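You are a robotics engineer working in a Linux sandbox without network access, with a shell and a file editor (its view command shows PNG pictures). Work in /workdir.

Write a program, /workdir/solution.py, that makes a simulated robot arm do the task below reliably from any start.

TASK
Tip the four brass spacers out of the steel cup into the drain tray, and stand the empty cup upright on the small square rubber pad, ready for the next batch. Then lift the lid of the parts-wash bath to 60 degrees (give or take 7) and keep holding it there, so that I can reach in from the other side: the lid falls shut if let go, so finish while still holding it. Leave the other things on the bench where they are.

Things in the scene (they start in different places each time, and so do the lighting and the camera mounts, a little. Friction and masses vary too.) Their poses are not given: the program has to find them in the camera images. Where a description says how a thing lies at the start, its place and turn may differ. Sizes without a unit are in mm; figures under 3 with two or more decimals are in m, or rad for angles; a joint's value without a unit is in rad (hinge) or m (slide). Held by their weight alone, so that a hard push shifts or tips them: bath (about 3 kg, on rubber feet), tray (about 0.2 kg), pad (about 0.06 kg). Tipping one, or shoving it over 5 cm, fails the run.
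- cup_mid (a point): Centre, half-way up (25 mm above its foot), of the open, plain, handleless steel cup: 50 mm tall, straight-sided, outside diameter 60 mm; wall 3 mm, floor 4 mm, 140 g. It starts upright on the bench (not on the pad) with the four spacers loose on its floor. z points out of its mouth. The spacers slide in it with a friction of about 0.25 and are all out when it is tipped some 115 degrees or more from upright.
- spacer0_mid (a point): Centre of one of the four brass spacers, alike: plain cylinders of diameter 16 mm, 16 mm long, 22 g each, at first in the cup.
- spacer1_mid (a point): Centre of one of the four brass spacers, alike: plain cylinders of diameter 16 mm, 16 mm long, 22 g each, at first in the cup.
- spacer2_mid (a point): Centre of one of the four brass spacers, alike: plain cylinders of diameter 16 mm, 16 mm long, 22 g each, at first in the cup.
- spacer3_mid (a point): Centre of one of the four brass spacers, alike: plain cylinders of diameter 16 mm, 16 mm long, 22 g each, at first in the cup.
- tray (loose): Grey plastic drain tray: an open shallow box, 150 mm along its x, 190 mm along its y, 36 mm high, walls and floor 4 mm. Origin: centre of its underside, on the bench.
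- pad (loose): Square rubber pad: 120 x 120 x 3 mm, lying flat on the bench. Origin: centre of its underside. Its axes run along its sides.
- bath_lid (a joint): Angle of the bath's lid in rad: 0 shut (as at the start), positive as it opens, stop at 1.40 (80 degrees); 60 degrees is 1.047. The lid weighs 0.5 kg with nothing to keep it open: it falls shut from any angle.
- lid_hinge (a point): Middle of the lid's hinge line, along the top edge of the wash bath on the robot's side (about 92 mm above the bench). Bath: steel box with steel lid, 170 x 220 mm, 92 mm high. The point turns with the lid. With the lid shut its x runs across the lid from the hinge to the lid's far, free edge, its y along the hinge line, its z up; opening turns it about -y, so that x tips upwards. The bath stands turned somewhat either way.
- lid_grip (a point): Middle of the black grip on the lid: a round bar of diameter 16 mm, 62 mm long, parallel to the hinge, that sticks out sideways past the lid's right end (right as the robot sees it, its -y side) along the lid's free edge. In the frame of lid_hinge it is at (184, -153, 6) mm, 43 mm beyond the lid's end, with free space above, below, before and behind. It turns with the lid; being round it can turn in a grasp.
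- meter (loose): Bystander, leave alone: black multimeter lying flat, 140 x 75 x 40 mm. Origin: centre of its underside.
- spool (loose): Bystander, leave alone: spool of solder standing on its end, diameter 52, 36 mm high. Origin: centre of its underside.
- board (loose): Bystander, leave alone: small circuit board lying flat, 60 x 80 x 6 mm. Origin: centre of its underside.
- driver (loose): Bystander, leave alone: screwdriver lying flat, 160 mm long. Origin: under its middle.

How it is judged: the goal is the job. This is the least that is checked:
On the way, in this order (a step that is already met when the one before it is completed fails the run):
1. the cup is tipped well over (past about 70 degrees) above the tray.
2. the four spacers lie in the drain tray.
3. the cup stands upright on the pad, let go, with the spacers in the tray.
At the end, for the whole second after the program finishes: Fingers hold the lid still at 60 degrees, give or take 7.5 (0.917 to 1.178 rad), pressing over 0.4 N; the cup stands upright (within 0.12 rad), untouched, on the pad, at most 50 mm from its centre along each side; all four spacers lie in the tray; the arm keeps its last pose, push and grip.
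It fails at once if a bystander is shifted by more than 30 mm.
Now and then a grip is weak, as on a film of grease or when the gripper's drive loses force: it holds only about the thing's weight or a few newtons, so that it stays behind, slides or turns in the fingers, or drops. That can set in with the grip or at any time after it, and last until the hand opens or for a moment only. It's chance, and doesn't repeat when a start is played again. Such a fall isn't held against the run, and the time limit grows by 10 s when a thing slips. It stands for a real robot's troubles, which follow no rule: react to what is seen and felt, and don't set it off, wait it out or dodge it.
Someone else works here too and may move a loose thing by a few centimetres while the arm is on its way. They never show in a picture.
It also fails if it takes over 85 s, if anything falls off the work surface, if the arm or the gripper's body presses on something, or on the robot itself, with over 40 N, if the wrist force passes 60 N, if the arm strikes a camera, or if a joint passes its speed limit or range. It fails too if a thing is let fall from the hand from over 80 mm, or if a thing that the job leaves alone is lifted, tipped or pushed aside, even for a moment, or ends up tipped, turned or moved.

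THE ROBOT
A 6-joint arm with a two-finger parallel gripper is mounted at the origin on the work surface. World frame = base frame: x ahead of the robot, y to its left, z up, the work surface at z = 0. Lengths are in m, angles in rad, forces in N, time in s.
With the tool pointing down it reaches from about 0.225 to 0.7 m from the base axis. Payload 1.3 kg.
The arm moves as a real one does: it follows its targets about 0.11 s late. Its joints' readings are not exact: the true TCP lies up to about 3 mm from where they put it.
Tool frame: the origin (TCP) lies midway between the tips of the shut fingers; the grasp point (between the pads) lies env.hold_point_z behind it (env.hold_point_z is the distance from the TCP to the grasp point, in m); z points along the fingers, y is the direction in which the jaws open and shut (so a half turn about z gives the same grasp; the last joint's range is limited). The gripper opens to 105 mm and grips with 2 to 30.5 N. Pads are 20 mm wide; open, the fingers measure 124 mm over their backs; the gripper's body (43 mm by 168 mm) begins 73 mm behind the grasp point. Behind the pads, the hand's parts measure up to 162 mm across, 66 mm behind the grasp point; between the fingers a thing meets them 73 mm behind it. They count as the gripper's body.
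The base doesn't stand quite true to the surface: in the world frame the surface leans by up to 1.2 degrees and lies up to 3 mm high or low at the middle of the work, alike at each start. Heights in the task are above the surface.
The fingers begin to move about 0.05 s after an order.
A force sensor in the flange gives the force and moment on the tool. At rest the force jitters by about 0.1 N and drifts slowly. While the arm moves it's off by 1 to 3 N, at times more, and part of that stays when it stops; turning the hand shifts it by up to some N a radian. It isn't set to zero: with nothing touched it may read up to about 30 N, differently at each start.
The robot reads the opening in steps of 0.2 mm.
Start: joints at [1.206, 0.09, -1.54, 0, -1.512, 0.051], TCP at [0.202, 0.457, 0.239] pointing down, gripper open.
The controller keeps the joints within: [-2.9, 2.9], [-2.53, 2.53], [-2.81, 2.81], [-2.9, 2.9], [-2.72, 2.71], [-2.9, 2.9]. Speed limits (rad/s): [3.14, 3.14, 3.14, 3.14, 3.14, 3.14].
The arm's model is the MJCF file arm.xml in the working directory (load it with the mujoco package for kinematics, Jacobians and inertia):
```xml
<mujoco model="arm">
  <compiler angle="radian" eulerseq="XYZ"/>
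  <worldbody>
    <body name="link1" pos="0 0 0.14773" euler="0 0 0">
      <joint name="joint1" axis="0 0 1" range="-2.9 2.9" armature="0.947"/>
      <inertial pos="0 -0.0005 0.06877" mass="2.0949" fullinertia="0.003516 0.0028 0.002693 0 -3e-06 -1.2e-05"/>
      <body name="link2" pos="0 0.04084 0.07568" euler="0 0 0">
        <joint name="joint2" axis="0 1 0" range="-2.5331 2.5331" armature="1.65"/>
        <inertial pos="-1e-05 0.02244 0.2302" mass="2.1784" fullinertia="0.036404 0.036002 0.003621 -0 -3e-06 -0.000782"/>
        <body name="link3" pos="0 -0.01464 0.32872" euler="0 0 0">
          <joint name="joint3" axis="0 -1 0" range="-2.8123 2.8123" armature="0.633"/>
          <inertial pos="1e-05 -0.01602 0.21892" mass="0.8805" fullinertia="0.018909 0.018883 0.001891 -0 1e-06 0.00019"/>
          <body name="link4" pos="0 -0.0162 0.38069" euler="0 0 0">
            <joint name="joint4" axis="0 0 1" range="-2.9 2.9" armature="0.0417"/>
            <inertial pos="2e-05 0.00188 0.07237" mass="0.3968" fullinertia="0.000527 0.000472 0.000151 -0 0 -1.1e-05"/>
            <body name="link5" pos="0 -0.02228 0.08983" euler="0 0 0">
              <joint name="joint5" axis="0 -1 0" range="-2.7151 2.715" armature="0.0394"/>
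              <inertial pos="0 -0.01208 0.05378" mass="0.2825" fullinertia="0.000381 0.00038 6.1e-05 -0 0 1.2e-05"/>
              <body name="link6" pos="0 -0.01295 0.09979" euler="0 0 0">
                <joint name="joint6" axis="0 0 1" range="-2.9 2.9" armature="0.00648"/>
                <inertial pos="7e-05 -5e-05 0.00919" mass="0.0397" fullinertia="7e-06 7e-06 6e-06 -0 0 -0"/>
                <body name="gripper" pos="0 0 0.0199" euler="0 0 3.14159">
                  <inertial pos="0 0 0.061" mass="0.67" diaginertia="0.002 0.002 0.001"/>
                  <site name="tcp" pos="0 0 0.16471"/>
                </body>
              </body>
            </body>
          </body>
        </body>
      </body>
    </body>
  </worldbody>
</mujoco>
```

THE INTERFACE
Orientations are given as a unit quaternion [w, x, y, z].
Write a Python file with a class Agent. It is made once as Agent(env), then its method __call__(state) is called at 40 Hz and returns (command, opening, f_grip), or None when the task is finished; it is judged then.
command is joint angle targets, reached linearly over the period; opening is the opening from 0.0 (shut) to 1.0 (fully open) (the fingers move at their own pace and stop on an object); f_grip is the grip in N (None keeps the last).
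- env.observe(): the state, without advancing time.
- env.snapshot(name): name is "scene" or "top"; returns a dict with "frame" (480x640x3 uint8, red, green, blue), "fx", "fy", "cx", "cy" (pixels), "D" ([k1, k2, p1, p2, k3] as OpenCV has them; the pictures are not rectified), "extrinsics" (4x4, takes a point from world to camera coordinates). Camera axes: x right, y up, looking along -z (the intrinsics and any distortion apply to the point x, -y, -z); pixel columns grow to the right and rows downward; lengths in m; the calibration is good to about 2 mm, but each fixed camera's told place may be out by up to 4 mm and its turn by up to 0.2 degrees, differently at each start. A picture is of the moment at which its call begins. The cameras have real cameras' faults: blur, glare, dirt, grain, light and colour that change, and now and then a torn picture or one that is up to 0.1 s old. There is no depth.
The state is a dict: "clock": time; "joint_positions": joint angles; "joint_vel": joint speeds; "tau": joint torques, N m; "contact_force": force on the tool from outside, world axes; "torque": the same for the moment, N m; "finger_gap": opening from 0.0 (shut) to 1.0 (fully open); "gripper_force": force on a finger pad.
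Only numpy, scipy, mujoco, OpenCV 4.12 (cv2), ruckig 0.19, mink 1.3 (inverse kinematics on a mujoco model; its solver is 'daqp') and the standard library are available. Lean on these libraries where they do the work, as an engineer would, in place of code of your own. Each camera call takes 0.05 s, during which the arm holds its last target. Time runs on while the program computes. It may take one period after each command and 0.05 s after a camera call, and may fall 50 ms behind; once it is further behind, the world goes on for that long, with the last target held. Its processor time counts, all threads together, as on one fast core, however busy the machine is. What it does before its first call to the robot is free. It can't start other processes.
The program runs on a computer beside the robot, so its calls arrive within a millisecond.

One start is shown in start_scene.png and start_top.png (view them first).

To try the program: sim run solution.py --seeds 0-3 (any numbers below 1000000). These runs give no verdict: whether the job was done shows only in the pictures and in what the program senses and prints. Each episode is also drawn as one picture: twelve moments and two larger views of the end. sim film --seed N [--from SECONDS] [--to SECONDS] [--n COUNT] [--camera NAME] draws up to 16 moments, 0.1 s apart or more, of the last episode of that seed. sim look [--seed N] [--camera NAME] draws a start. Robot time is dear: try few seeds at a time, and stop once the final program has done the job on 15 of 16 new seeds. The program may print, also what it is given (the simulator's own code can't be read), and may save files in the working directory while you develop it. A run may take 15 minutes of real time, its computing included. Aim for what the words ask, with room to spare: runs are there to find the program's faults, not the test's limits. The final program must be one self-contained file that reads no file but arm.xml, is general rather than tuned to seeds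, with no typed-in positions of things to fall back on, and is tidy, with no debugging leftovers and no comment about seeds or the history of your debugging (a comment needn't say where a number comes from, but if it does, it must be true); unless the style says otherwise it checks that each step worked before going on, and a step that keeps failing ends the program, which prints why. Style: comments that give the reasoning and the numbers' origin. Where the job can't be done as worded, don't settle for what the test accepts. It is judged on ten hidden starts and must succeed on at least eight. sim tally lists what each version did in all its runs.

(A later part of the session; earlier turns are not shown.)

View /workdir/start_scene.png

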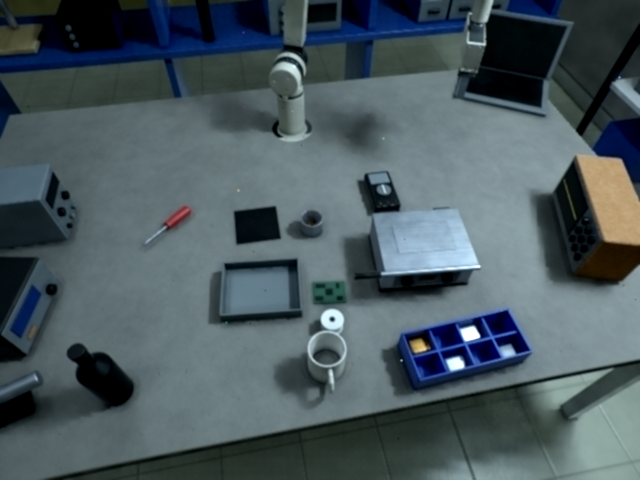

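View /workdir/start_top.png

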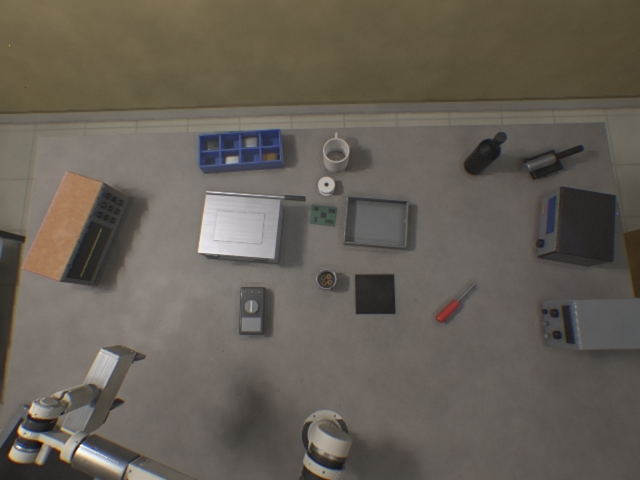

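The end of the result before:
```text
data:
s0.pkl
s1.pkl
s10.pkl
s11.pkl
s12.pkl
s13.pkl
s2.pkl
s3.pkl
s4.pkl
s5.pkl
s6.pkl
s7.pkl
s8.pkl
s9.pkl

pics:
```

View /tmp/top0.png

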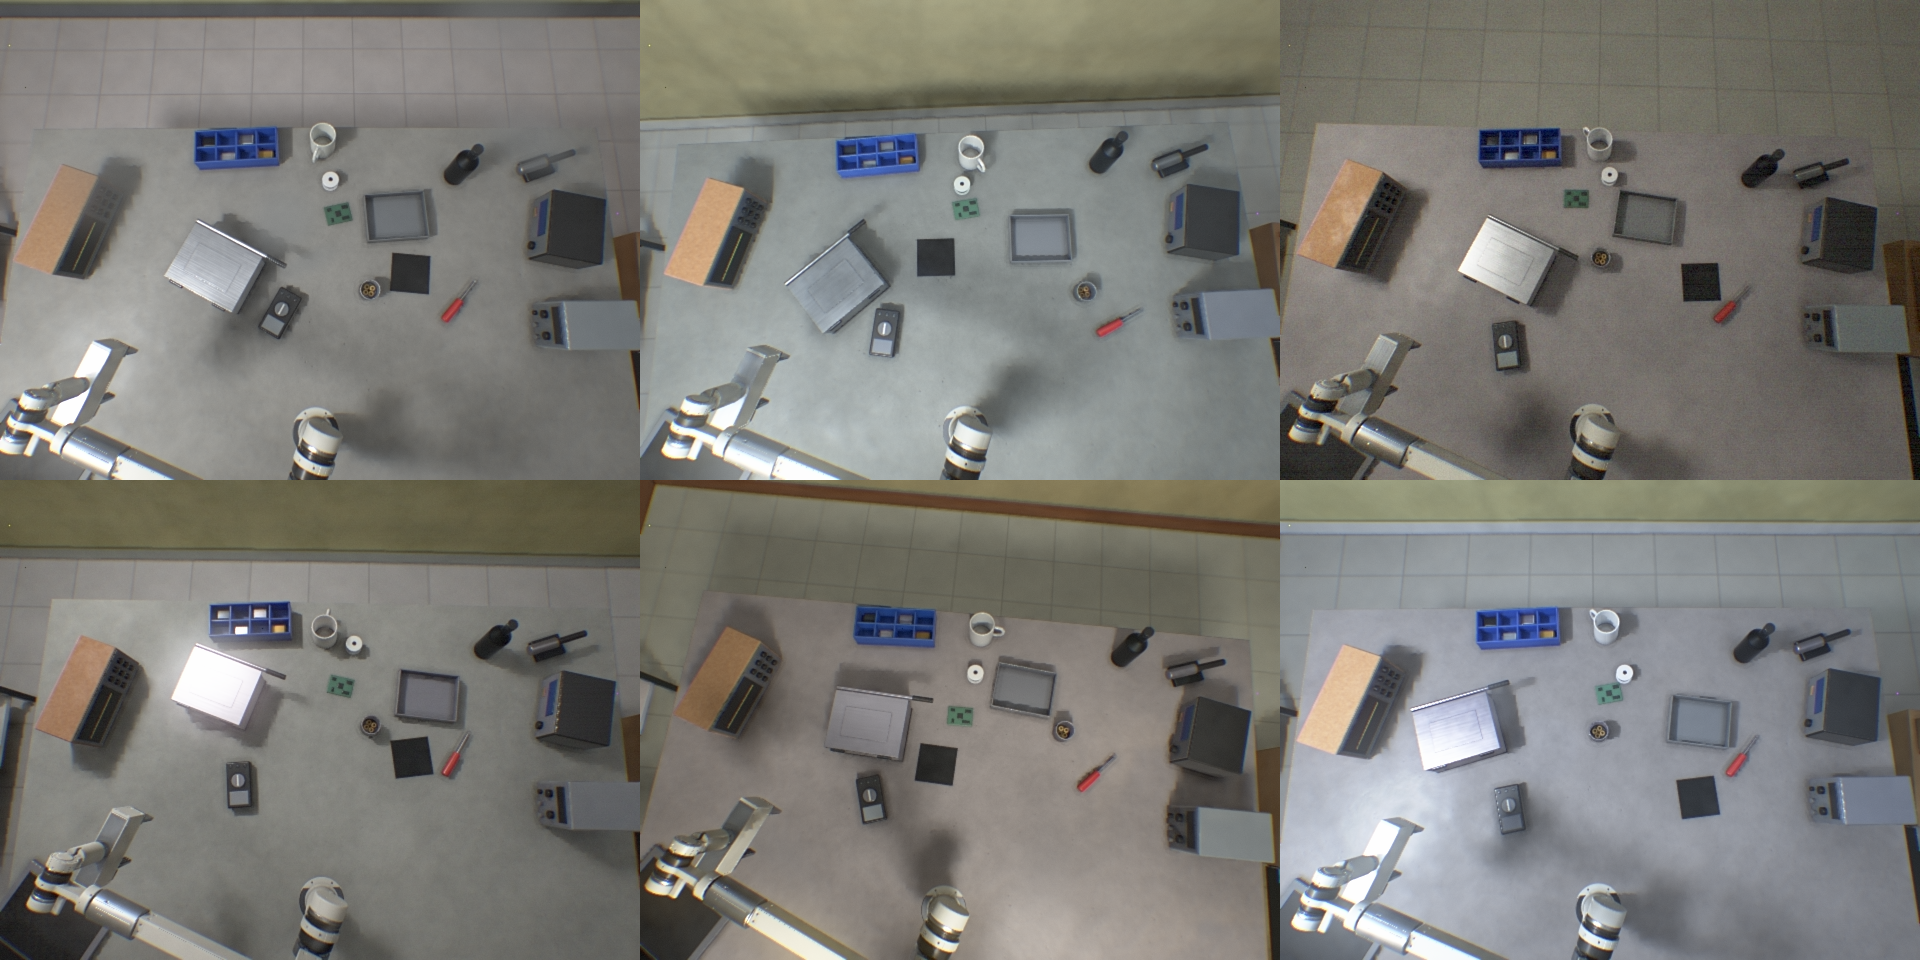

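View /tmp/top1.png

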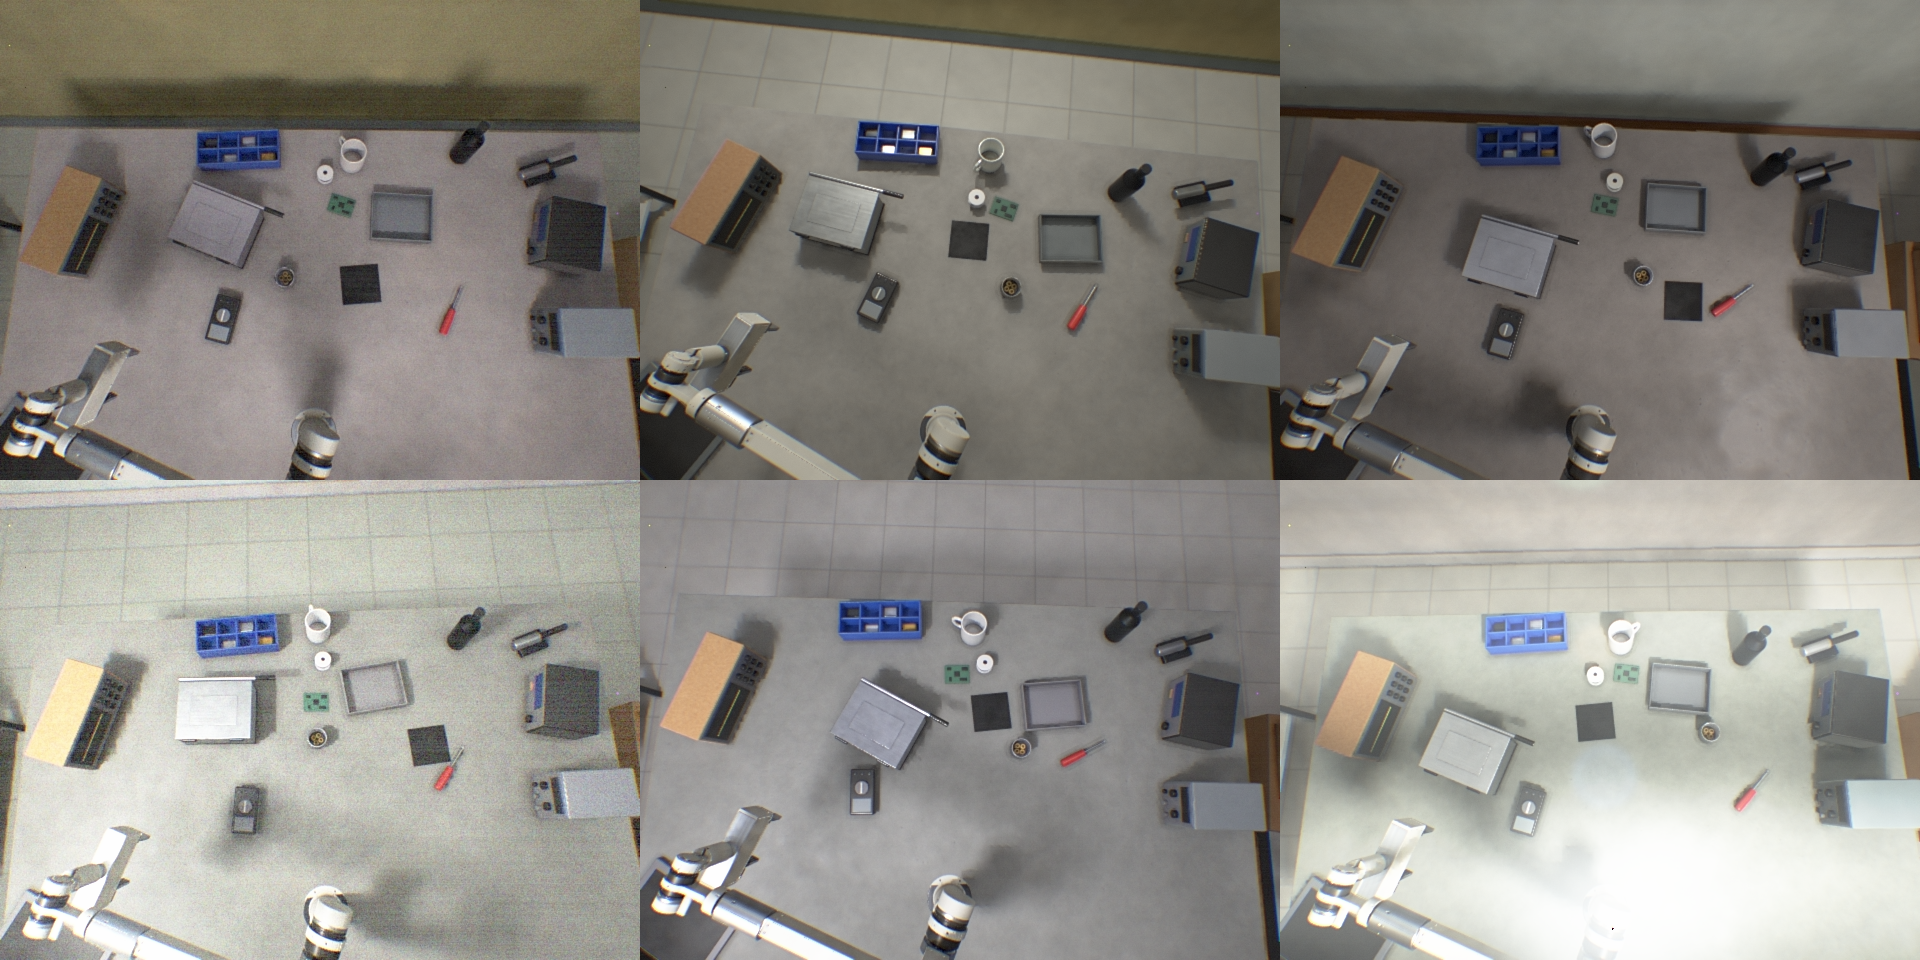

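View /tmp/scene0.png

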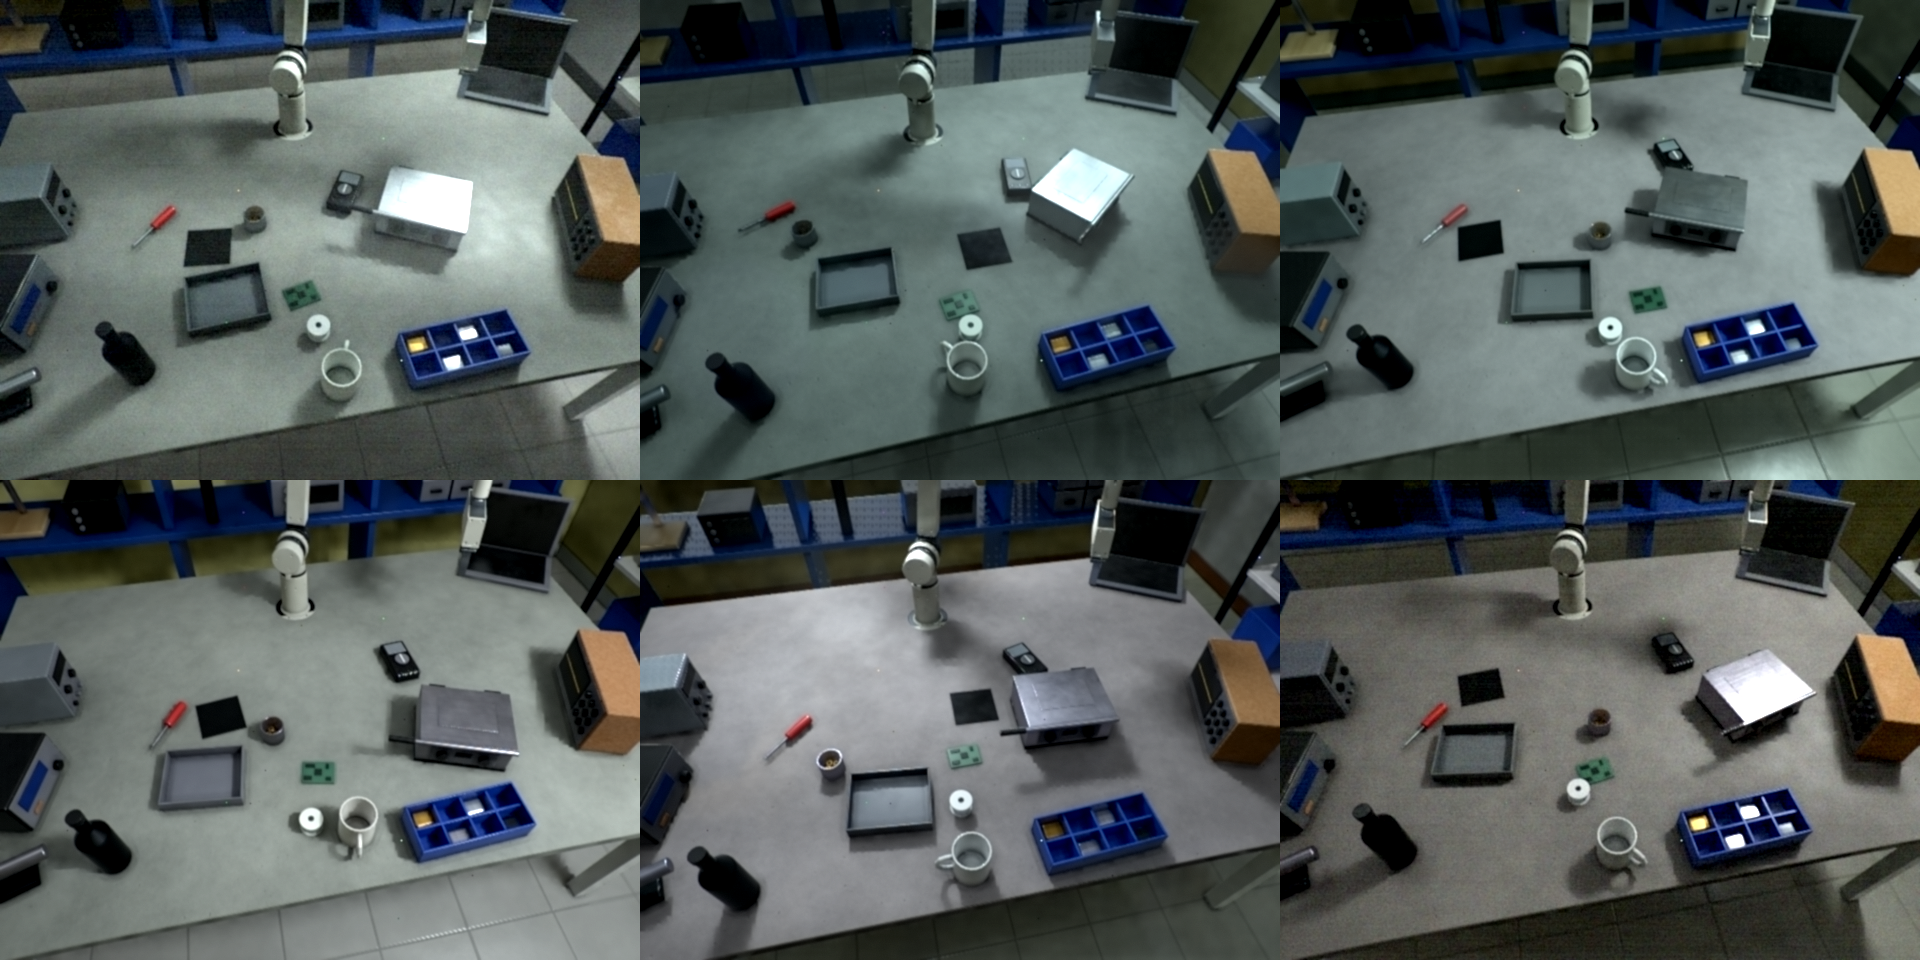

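```bash
cd /workdir; cat > dev/u.py <<'E'
import pickle,cv2,numpy as np
def load(i): return pickle.load(open(f'/workdir/data/s{i}.pkl','rb'))
def proj(c,P):
    P=np.asarray(P,float); E=c['extrinsics']; q=P@E[:3,:3].T+E[:3,3]
    x=q[...,0]/-q[...,2]; y=q[...,1]/q[...,2]
    k1,k2,p1,p2,k3=c['D']; r=x*x+y*y; f=1+r*(k1+r*(k2+r*k3))
    return np.stack([c['fx']*(x*f+2*p1*x*y+p2*(r+2*x*x))+c['cx'],c['fy']*(y*f+p1*(r+2*y*y)+2*p2*x*y)+c['cy']],-1)
def ortho(cs,z,x0=.15,x1=.85,y0=-.5,y1=.6,r=.001):
    im=np.mean([c['frame'] for c in cs],0).astype(np.float32)
    X,Y=np.meshgrid(np.arange(x1,x0,-r),np.arange(y1,y0,-r),indexing='ij')
    uv=proj(cs[0],np.stack([X,Y,X*0+z],-1)).astype(np.float32)
    return np.clip(cv2.remap(im,uv[...,0],uv[...,1],cv2.INTER_CUBIC),0,255).astype(np.uint8)[:,:,::-1]
E
cd dev; python - <<'E'
from u import *
rows=[]
for i in (0,9,11):
    d=load(i); rows.append(np.hstack([ortho(d['top'],0,r=.0011),ortho(d['scene'],0,r=.0011)]))
cv2.imwrite('/tmp/a.png',np.vstack(rows))
for n in('top','scene'):
  E=d[n][0]['extrinsics']; print(np.linalg.inv(E)[:3,3])
rows=[]
for i in (4,7):
    d=load(i); rows.append(np.hstack([cv2.resize(np.mean([c['frame'] for c in d[n]],0).astype(np.uint8)[y:y+200,x:x+300,::-1],None,fx=3.3,fy=3.3,interpolation=cv2.INTER_CUBIC) for n,x,y in (('top',150,140),('scene',190,150))]))
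cv2.imwrite('/tmp/b.png',np.vstack(rows))
E
```

View /tmp/a.png

View /tmp/b.png

```text
[ 0.34347942 -0.01489563  1.24061025]
[ 1.20642497 -0.11334629  0.90844527]
```

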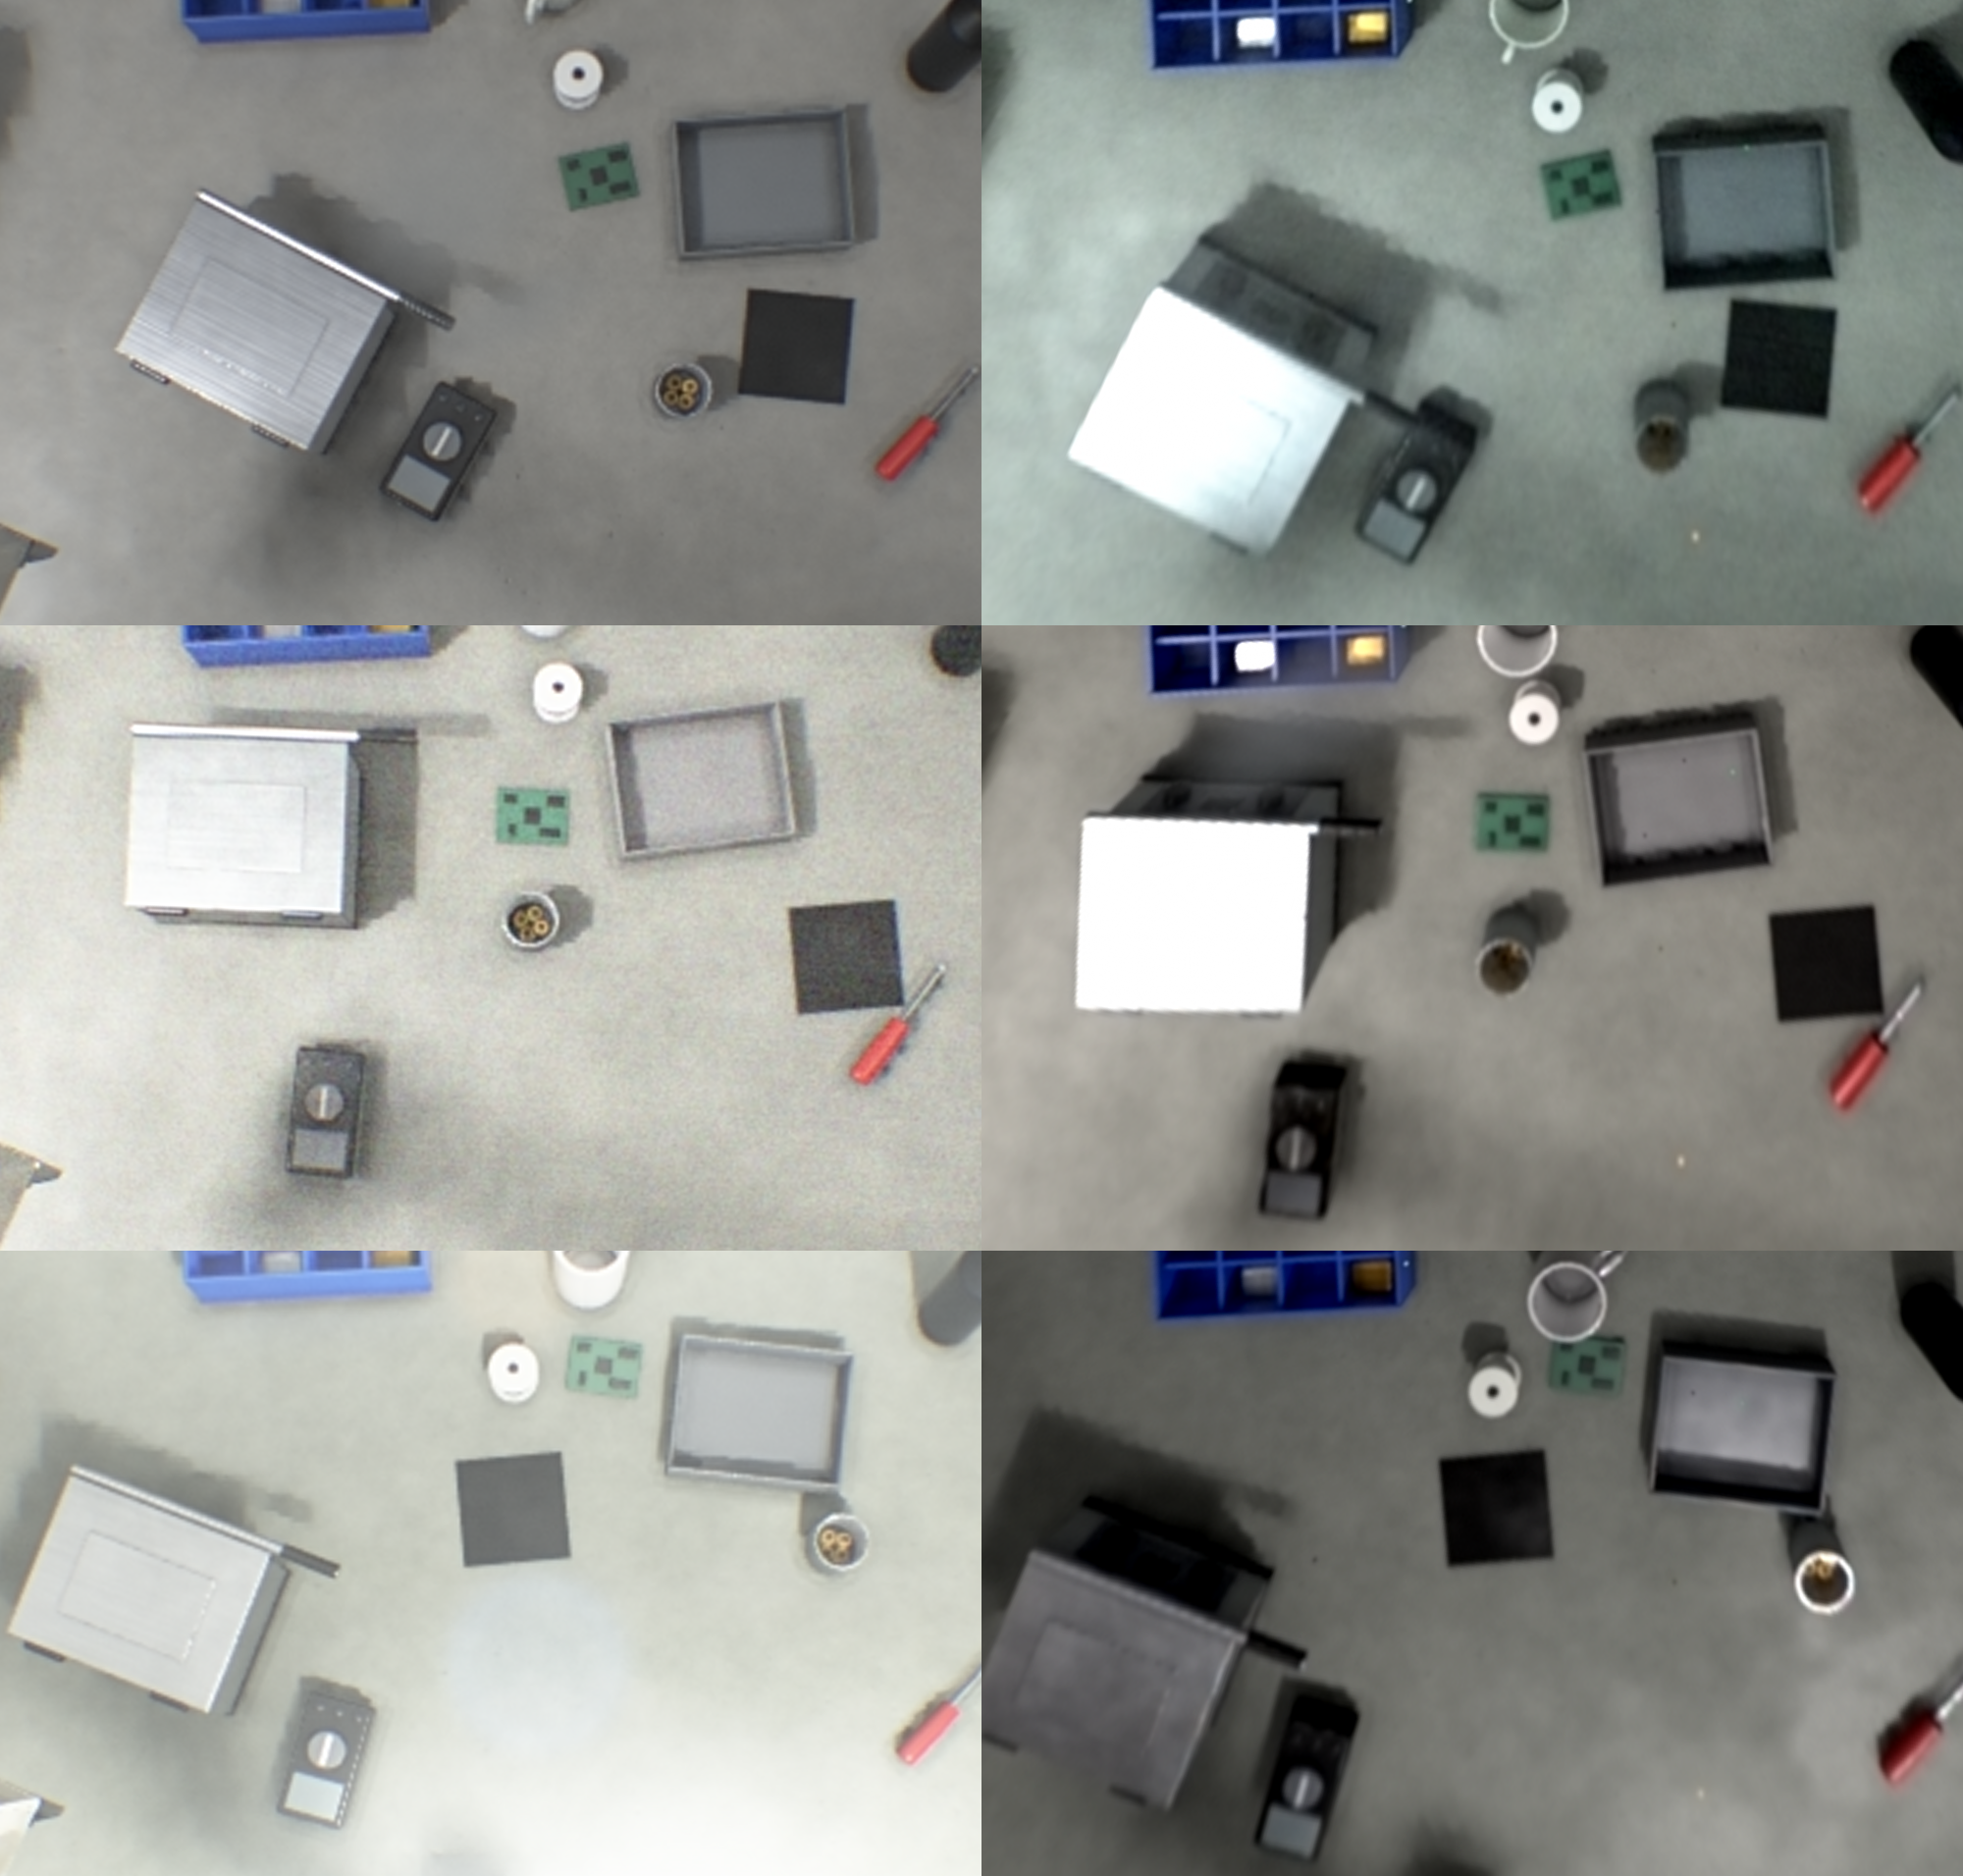

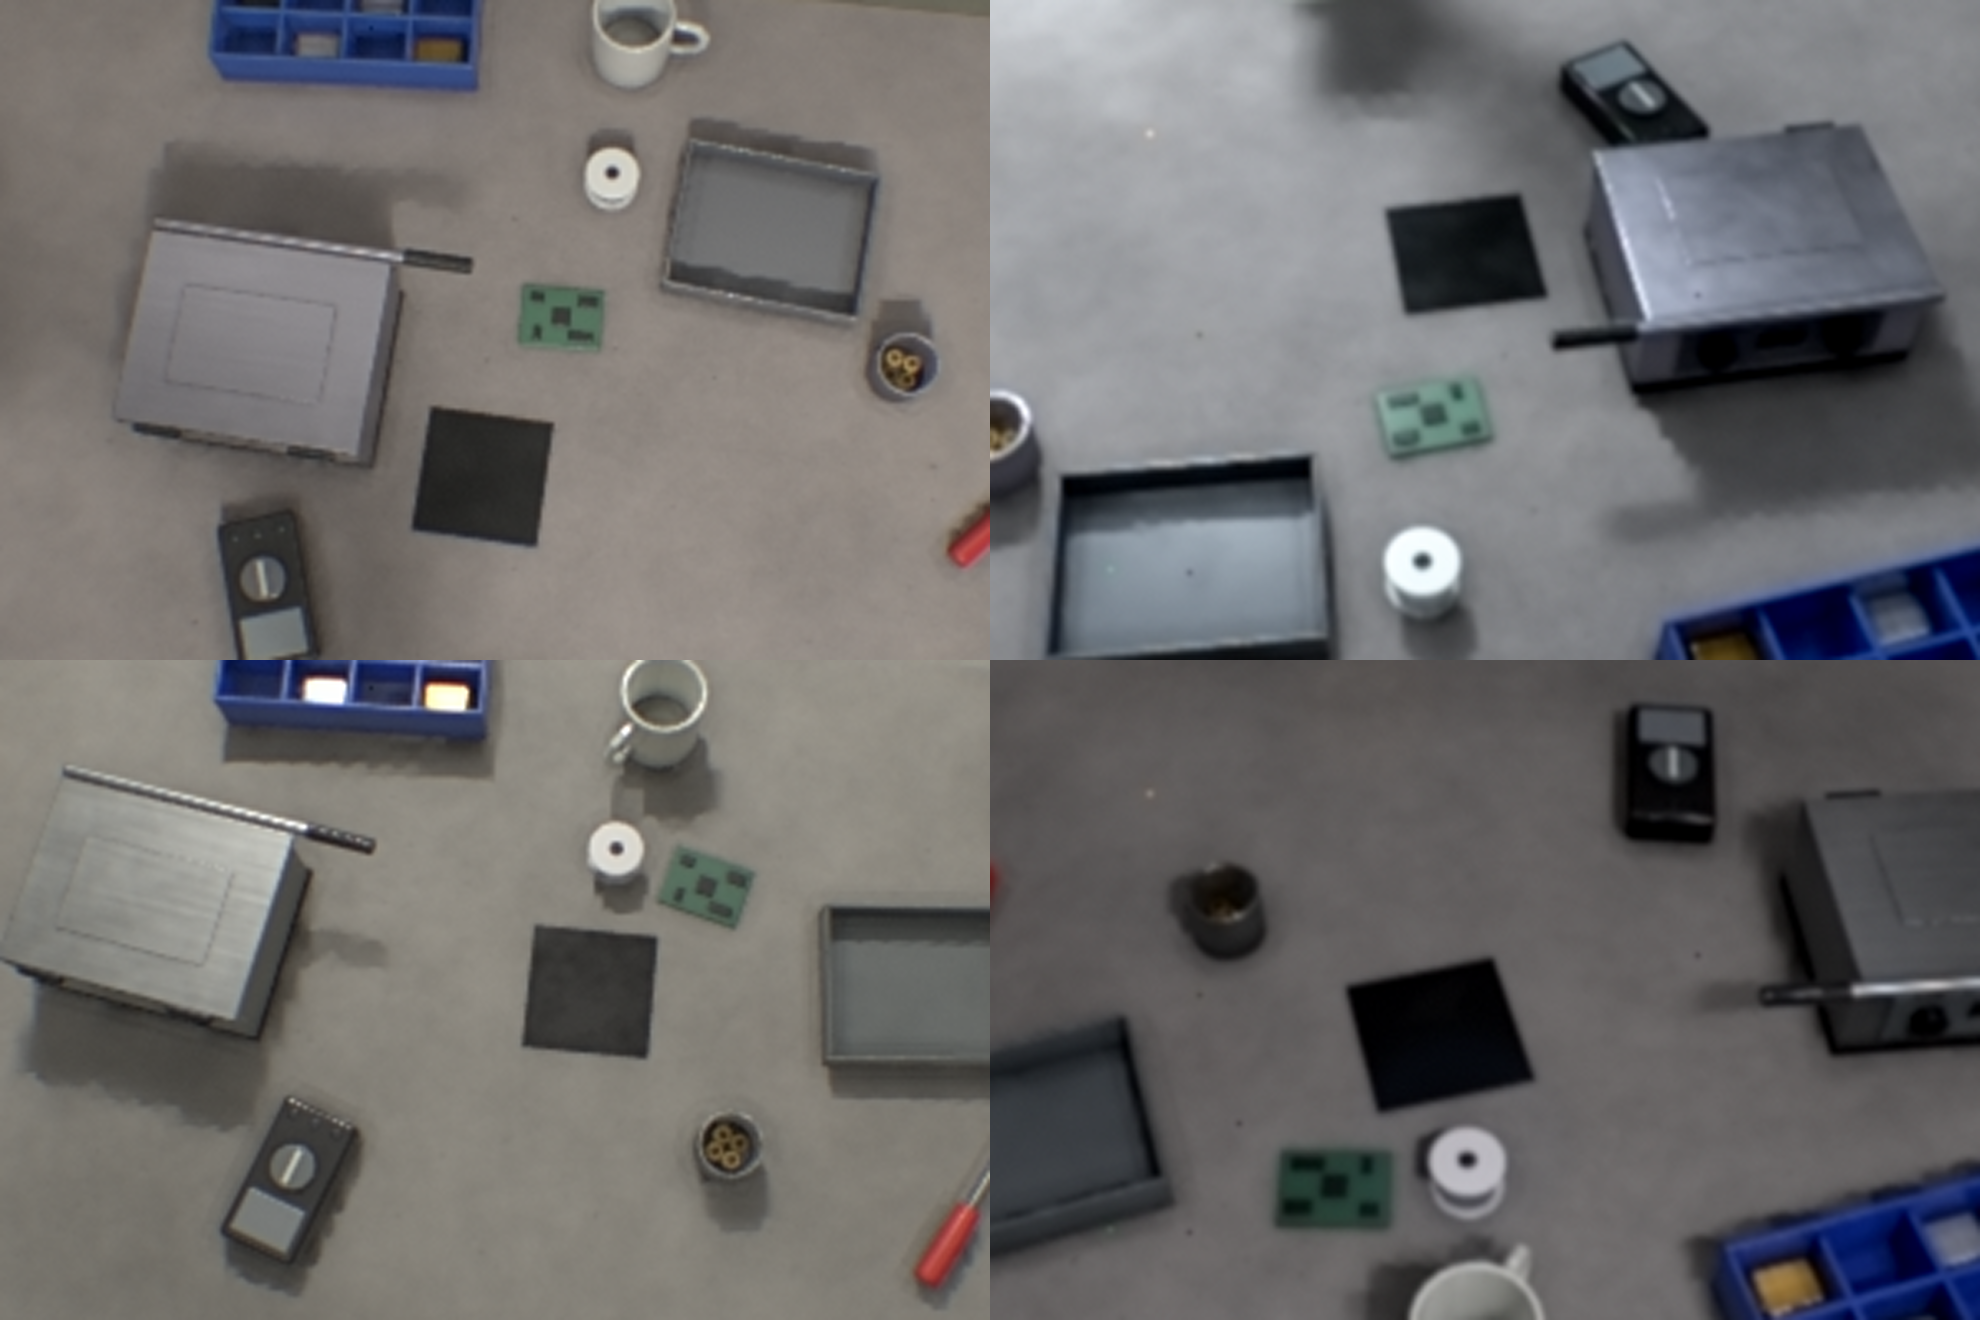

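```bash
cd /workdir/dev; cat > vis.py <<'E'
import cv2, numpy as np
from scipy.optimize import minimize
cv2.setNumThreads(1)
UP=np.array([0,0,1.])
PL=np.array([0.,0.,0.])
def bench_z(x,y): return PL[0]+PL[1]*(x-.5)+PL[2]*y
class View:
    def __init__(s, shots):
        c=shots[0]
        s.K=np.array([[c['fx'],0,c['cx']],[0,c['fy'],c['cy']],[0,0,1.]])
        E=np.asarray(c['extrinsics'])
        s.P=(s.K@np.diag([1,-1,-1.])@E[:3]).astype(np.float32)
        s.eye=np.linalg.inv(E)[:3,3]
        a,b,d=[x['frame'] for x in shots]
        med=np.maximum(np.minimum(a,b),np.minimum(np.maximum(a,b),d))
        s.rgb=cv2.undistort(med,s.K,np.asarray(c['D'],float)).astype(np.float32)
        g=cv2.GaussianBlur(np.sqrt(s.rgb.mean(2)+4),(0,0),.7)
        gx=cv2.Sobel(g,-1,1,0,scale=1/8); gy=cv2.Sobel(g,-1,0,1,scale=1/8)
        e=gx*gx+gy*gy
        floor=6*np.median(e[::4,::4])+.002
        nrm=cv2.GaussianBlur(e,(0,0),2.0)+.5*e+floor
        s.edge=cv2.GaussianBlur(np.dstack([gx*gx-gy*gy,2*gx*gy])/nrm[...,None],(0,0),.7)
    def project(s,p):
        q=p.astype(np.float32)@s.P[:,:3].T+s.P[:,3]
        return q[...,:2]/q[...,2:]
    def sample(s,im,uv):
        return cv2.remap(im,uv,None,cv2.INTER_LINEAR)
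    def support(s,p,t):
        uv=s.project(p); d=s.project(p+.002*t)-uv
        f=s.sample(s.edge,uv); dx,dy=d[...,0],d[...,1]
        return (f[...,0]*(dy*dy-dx*dx)-f[...,1]*2*dx*dy)/(dx*dx+dy*dy+1e-9)
def seg(a,b,step=.006):
    a,b=np.array(a,float),np.array(b,float); L=np.linalg.norm(b-a); n=max(2,int(L/step))
    p=a+(b-a)*((np.arange(n)+.5)/n)[:,None]
    return np.hstack([p,np.tile((b-a)/L,(n,1))])
def rect(x0,x1,y0,y1,z):
    c=[(x0,y0,z),(x1,y0,z),(x1,y1,z),(x0,y1,z)]
    return np.vstack([seg(c[i-1],c[i]) for i in range(4)])
def ring(r,z,n=32):
    a=np.arange(n)*2*np.pi/n
    return np.stack([r*np.cos(a),r*np.sin(a),a*0+z,-np.sin(a),np.cos(a),a*0],1)
def rz(a):
    a=np.asarray(a,float); c,s=np.cos(a),np.sin(a); o=0*a
    return np.stack([np.stack([c,-s,o],-1),np.stack([s,c,o],-1),np.stack([o,o,o+1],-1)],-2)
def place(m,h):
    R=rz(h[:,2]).swapaxes(1,2); o=np.stack([h[:,0],h[:,1],bench_z(h[:,0],h[:,1])],1)
    p=m[:,:3]@R+o[:,None]
    if h.shape[1]>3: p[...,2]+=h[:,3:4]
    return p,m[:,3:]@R
def score(views,m,h):
    p,t=place(m,h); return np.mean([v.support(p,t).mean(1) for v in views],0)
RES=.004
def search(views,m,yaws,box=(.2,.85,-.6,.65),n=6):
    xs=np.arange(box[0]-.2,box[1]+.2,RES); ys=np.arange(box[2]-.2,box[3]+.2,RES)
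    X,Y=np.meshgrid(xs,ys,indexing='ij'); P=np.dstack([X,Y,bench_z(X,Y)+np.median(m[:,2])])
    f=[sum(v.support(P,np.array(t)) for v in views).astype(np.float32)/len(views) for t in ([1.,0,0],[.707,.707,0],[0,1.,0],[-.707,.707,0])]
    f=cv2.GaussianBlur(np.dstack([f[0]-f[2],f[1]-f[3]])/2,(0,0),.7)
    k=int(.2/RES); nx,ny=len(xs)-2*k,len(ys)-2*k
    best=np.full((nx,ny),-1.,np.float32); arg=np.zeros((nx,ny))
    fd=[np.ascontiguousarray(f[...,0]*np.cos(2*a)+f[...,1]*np.sin(2*a)) for a in np.arange(18)*np.pi/18]
    for a in yaws:
        R=rz(a); p=np.rint((m[:,:3]@R.T)[:,:2]/RES).astype(int)+k; t=m[:,3:]@R.T
        b=np.rint(np.arctan2(t[:,1],t[:,0])*18/np.pi).astype(int)%18
        acc=np.zeros((nx,ny),np.float32)
        for (i,j),bb in zip(p,b): acc+=fd[bb][i:i+nx,j:j+ny]
        arg[acc>best]=a; np.maximum(best,acc,out=best)
    pk=np.argwhere(best==cv2.dilate(best,np.ones((5,5))))
    pk=pk[np.argsort(-best[tuple(pk.T)])[:n]]
    return np.array([[xs[i+k],ys[j+k],arg[i,j]] for i,j in pk])
import itertools
def climb(fn,h,step,rounds=3):
    step=np.array(step,float); g=np.array(list(itertools.product(*[(0,-1,1) if s else (0,) for s in step])))
    for _ in range(rounds):
        for _ in range(6):
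            c=h+g*step; s=fn(c); i=s.argmax(); h=c[i]
            if i==0: break
        step=step/2
    return h,s[i]
def find(views,m,yaws,**k):
    r=[climb(lambda h:score(views,m,h),h,(.003,.003,.025 if len(yaws)>1 else 0)) for h in search(views,m,yaws,**k)]
    return sorted(r,key=lambda a:-a[1])
PAD=rect(-.06,.06,-.06,.06,.003)
TRAY=rect(-.073,.073,-.093,.093,.036)
CUP=ring(.0285,.05)
def bar(y0,y1,r): return np.vstack([seg((.092+s*r,y0,.098),(.092+s*r,y1,.098),.004) for s in(-1,1)])
BATH=np.vstack([rect(-.092,.098,-.112,.112,.096),bar(-.184,-.122,.008)])
METER=rect(-.07,.07,-.0375,.0375,.04)
SPOOL=ring(.026,.036)
E
cat > t1.py <<'E'
from vis import *
import u,time
ims=[]
for i in range(14):
    d=u.load(i); t0=time.time(); V=[View(d[n]) for n in('top','scene')]; t1=time.time()
    out=[cv2.resize(v.rgb[:,:,::-1].astype(np.uint8),None,fx=3,fy=3,interpolation=cv2.INTER_CUBIC) for v in V]
    print(i,round(t1-t0,3))
    for n,m,y in (('pad',PAD,np.arange(-45,45,5)),('tray',TRAY,np.arange(-90,90,3)),('cup',CUP,[0]),('bath',BATH,np.arange(-60,61,3)),('meter',METER,np.arange(-90,90,5)),('spool',SPOOL,[0])):
        t0=time.time(); r=find(V,m,np.radians(y)); h=r[0][0]
        h4,s4=climb(lambda h:score(V,m,h),np.r_[h,0],(.002,.002,.01,.003),4)
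        print('  ',n,h.round(3),'%.2f %.2f'%(r[0][1],r[1][1]),h4.round(4),'%.2f'%s4,'%.2f'%(time.time()-t0))
        for v,o in zip(V,out):
            for q in v.project(place(m,h4[None])[0])[0]: cv2.circle(o,tuple((q*3+1).round().astype(int)),1,(0,0,255),-1)
    ims.append(np.hstack([out[0][450:1080,400:1400],out[1][430:1060,500:1500]]))
cv2.imwrite('/tmp/a.png',np.vstack([ims[i] for i in (2,4,6)]))
E
python t1.py
```

View /tmp/a.png

```text
0 0.091
   pad [ 0.461 -0.292 -0.106] 0.63 0.40 [ 0.461  -0.2895 -0.101   0.0109] 0.81 0.45
   tray [ 0.635 -0.251  0.071] 0.68 0.54 [ 0.6352 -0.251   0.0674  0.0023] 0.69 1.08
   cup [ 0.754 -0.047  0.   ] 0.50 0.46 [ 0.7493 -0.0467 -0.0237 -0.0146] 0.68 0.19
Traceback (most recent call last):
  File "/workdir/dev/t1.py", line 9, in <module>
    t0=time.time(); r=find(V,m,np.radians(y)); h=r[0][0]
                      ~~~~^^^^^^^^^^^^^^^^^^^
  File "/workdir/dev/vis.py", line 80, in find
    r=[climb(lambda h:score(views,m,h),h,(.003,.003,.025 if len(yaws)>1 else 0)) for h in search(views,m,yaws,**k)]
                                                                                          ~~~~~~^^^^^^^^^^^^^^^^^^
  File "/workdir/dev/vis.py", line 65, in search
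    for (i,j),bb in zip(p,b): acc+=fd[bb][i:i+nx,j:j+ny]
                              ^^^^^^^^^^^^^^^^^^^^^^^^^^
ValueError: operands could not be broadcast together with shapes (163,313) (163,0) (163,313)
```

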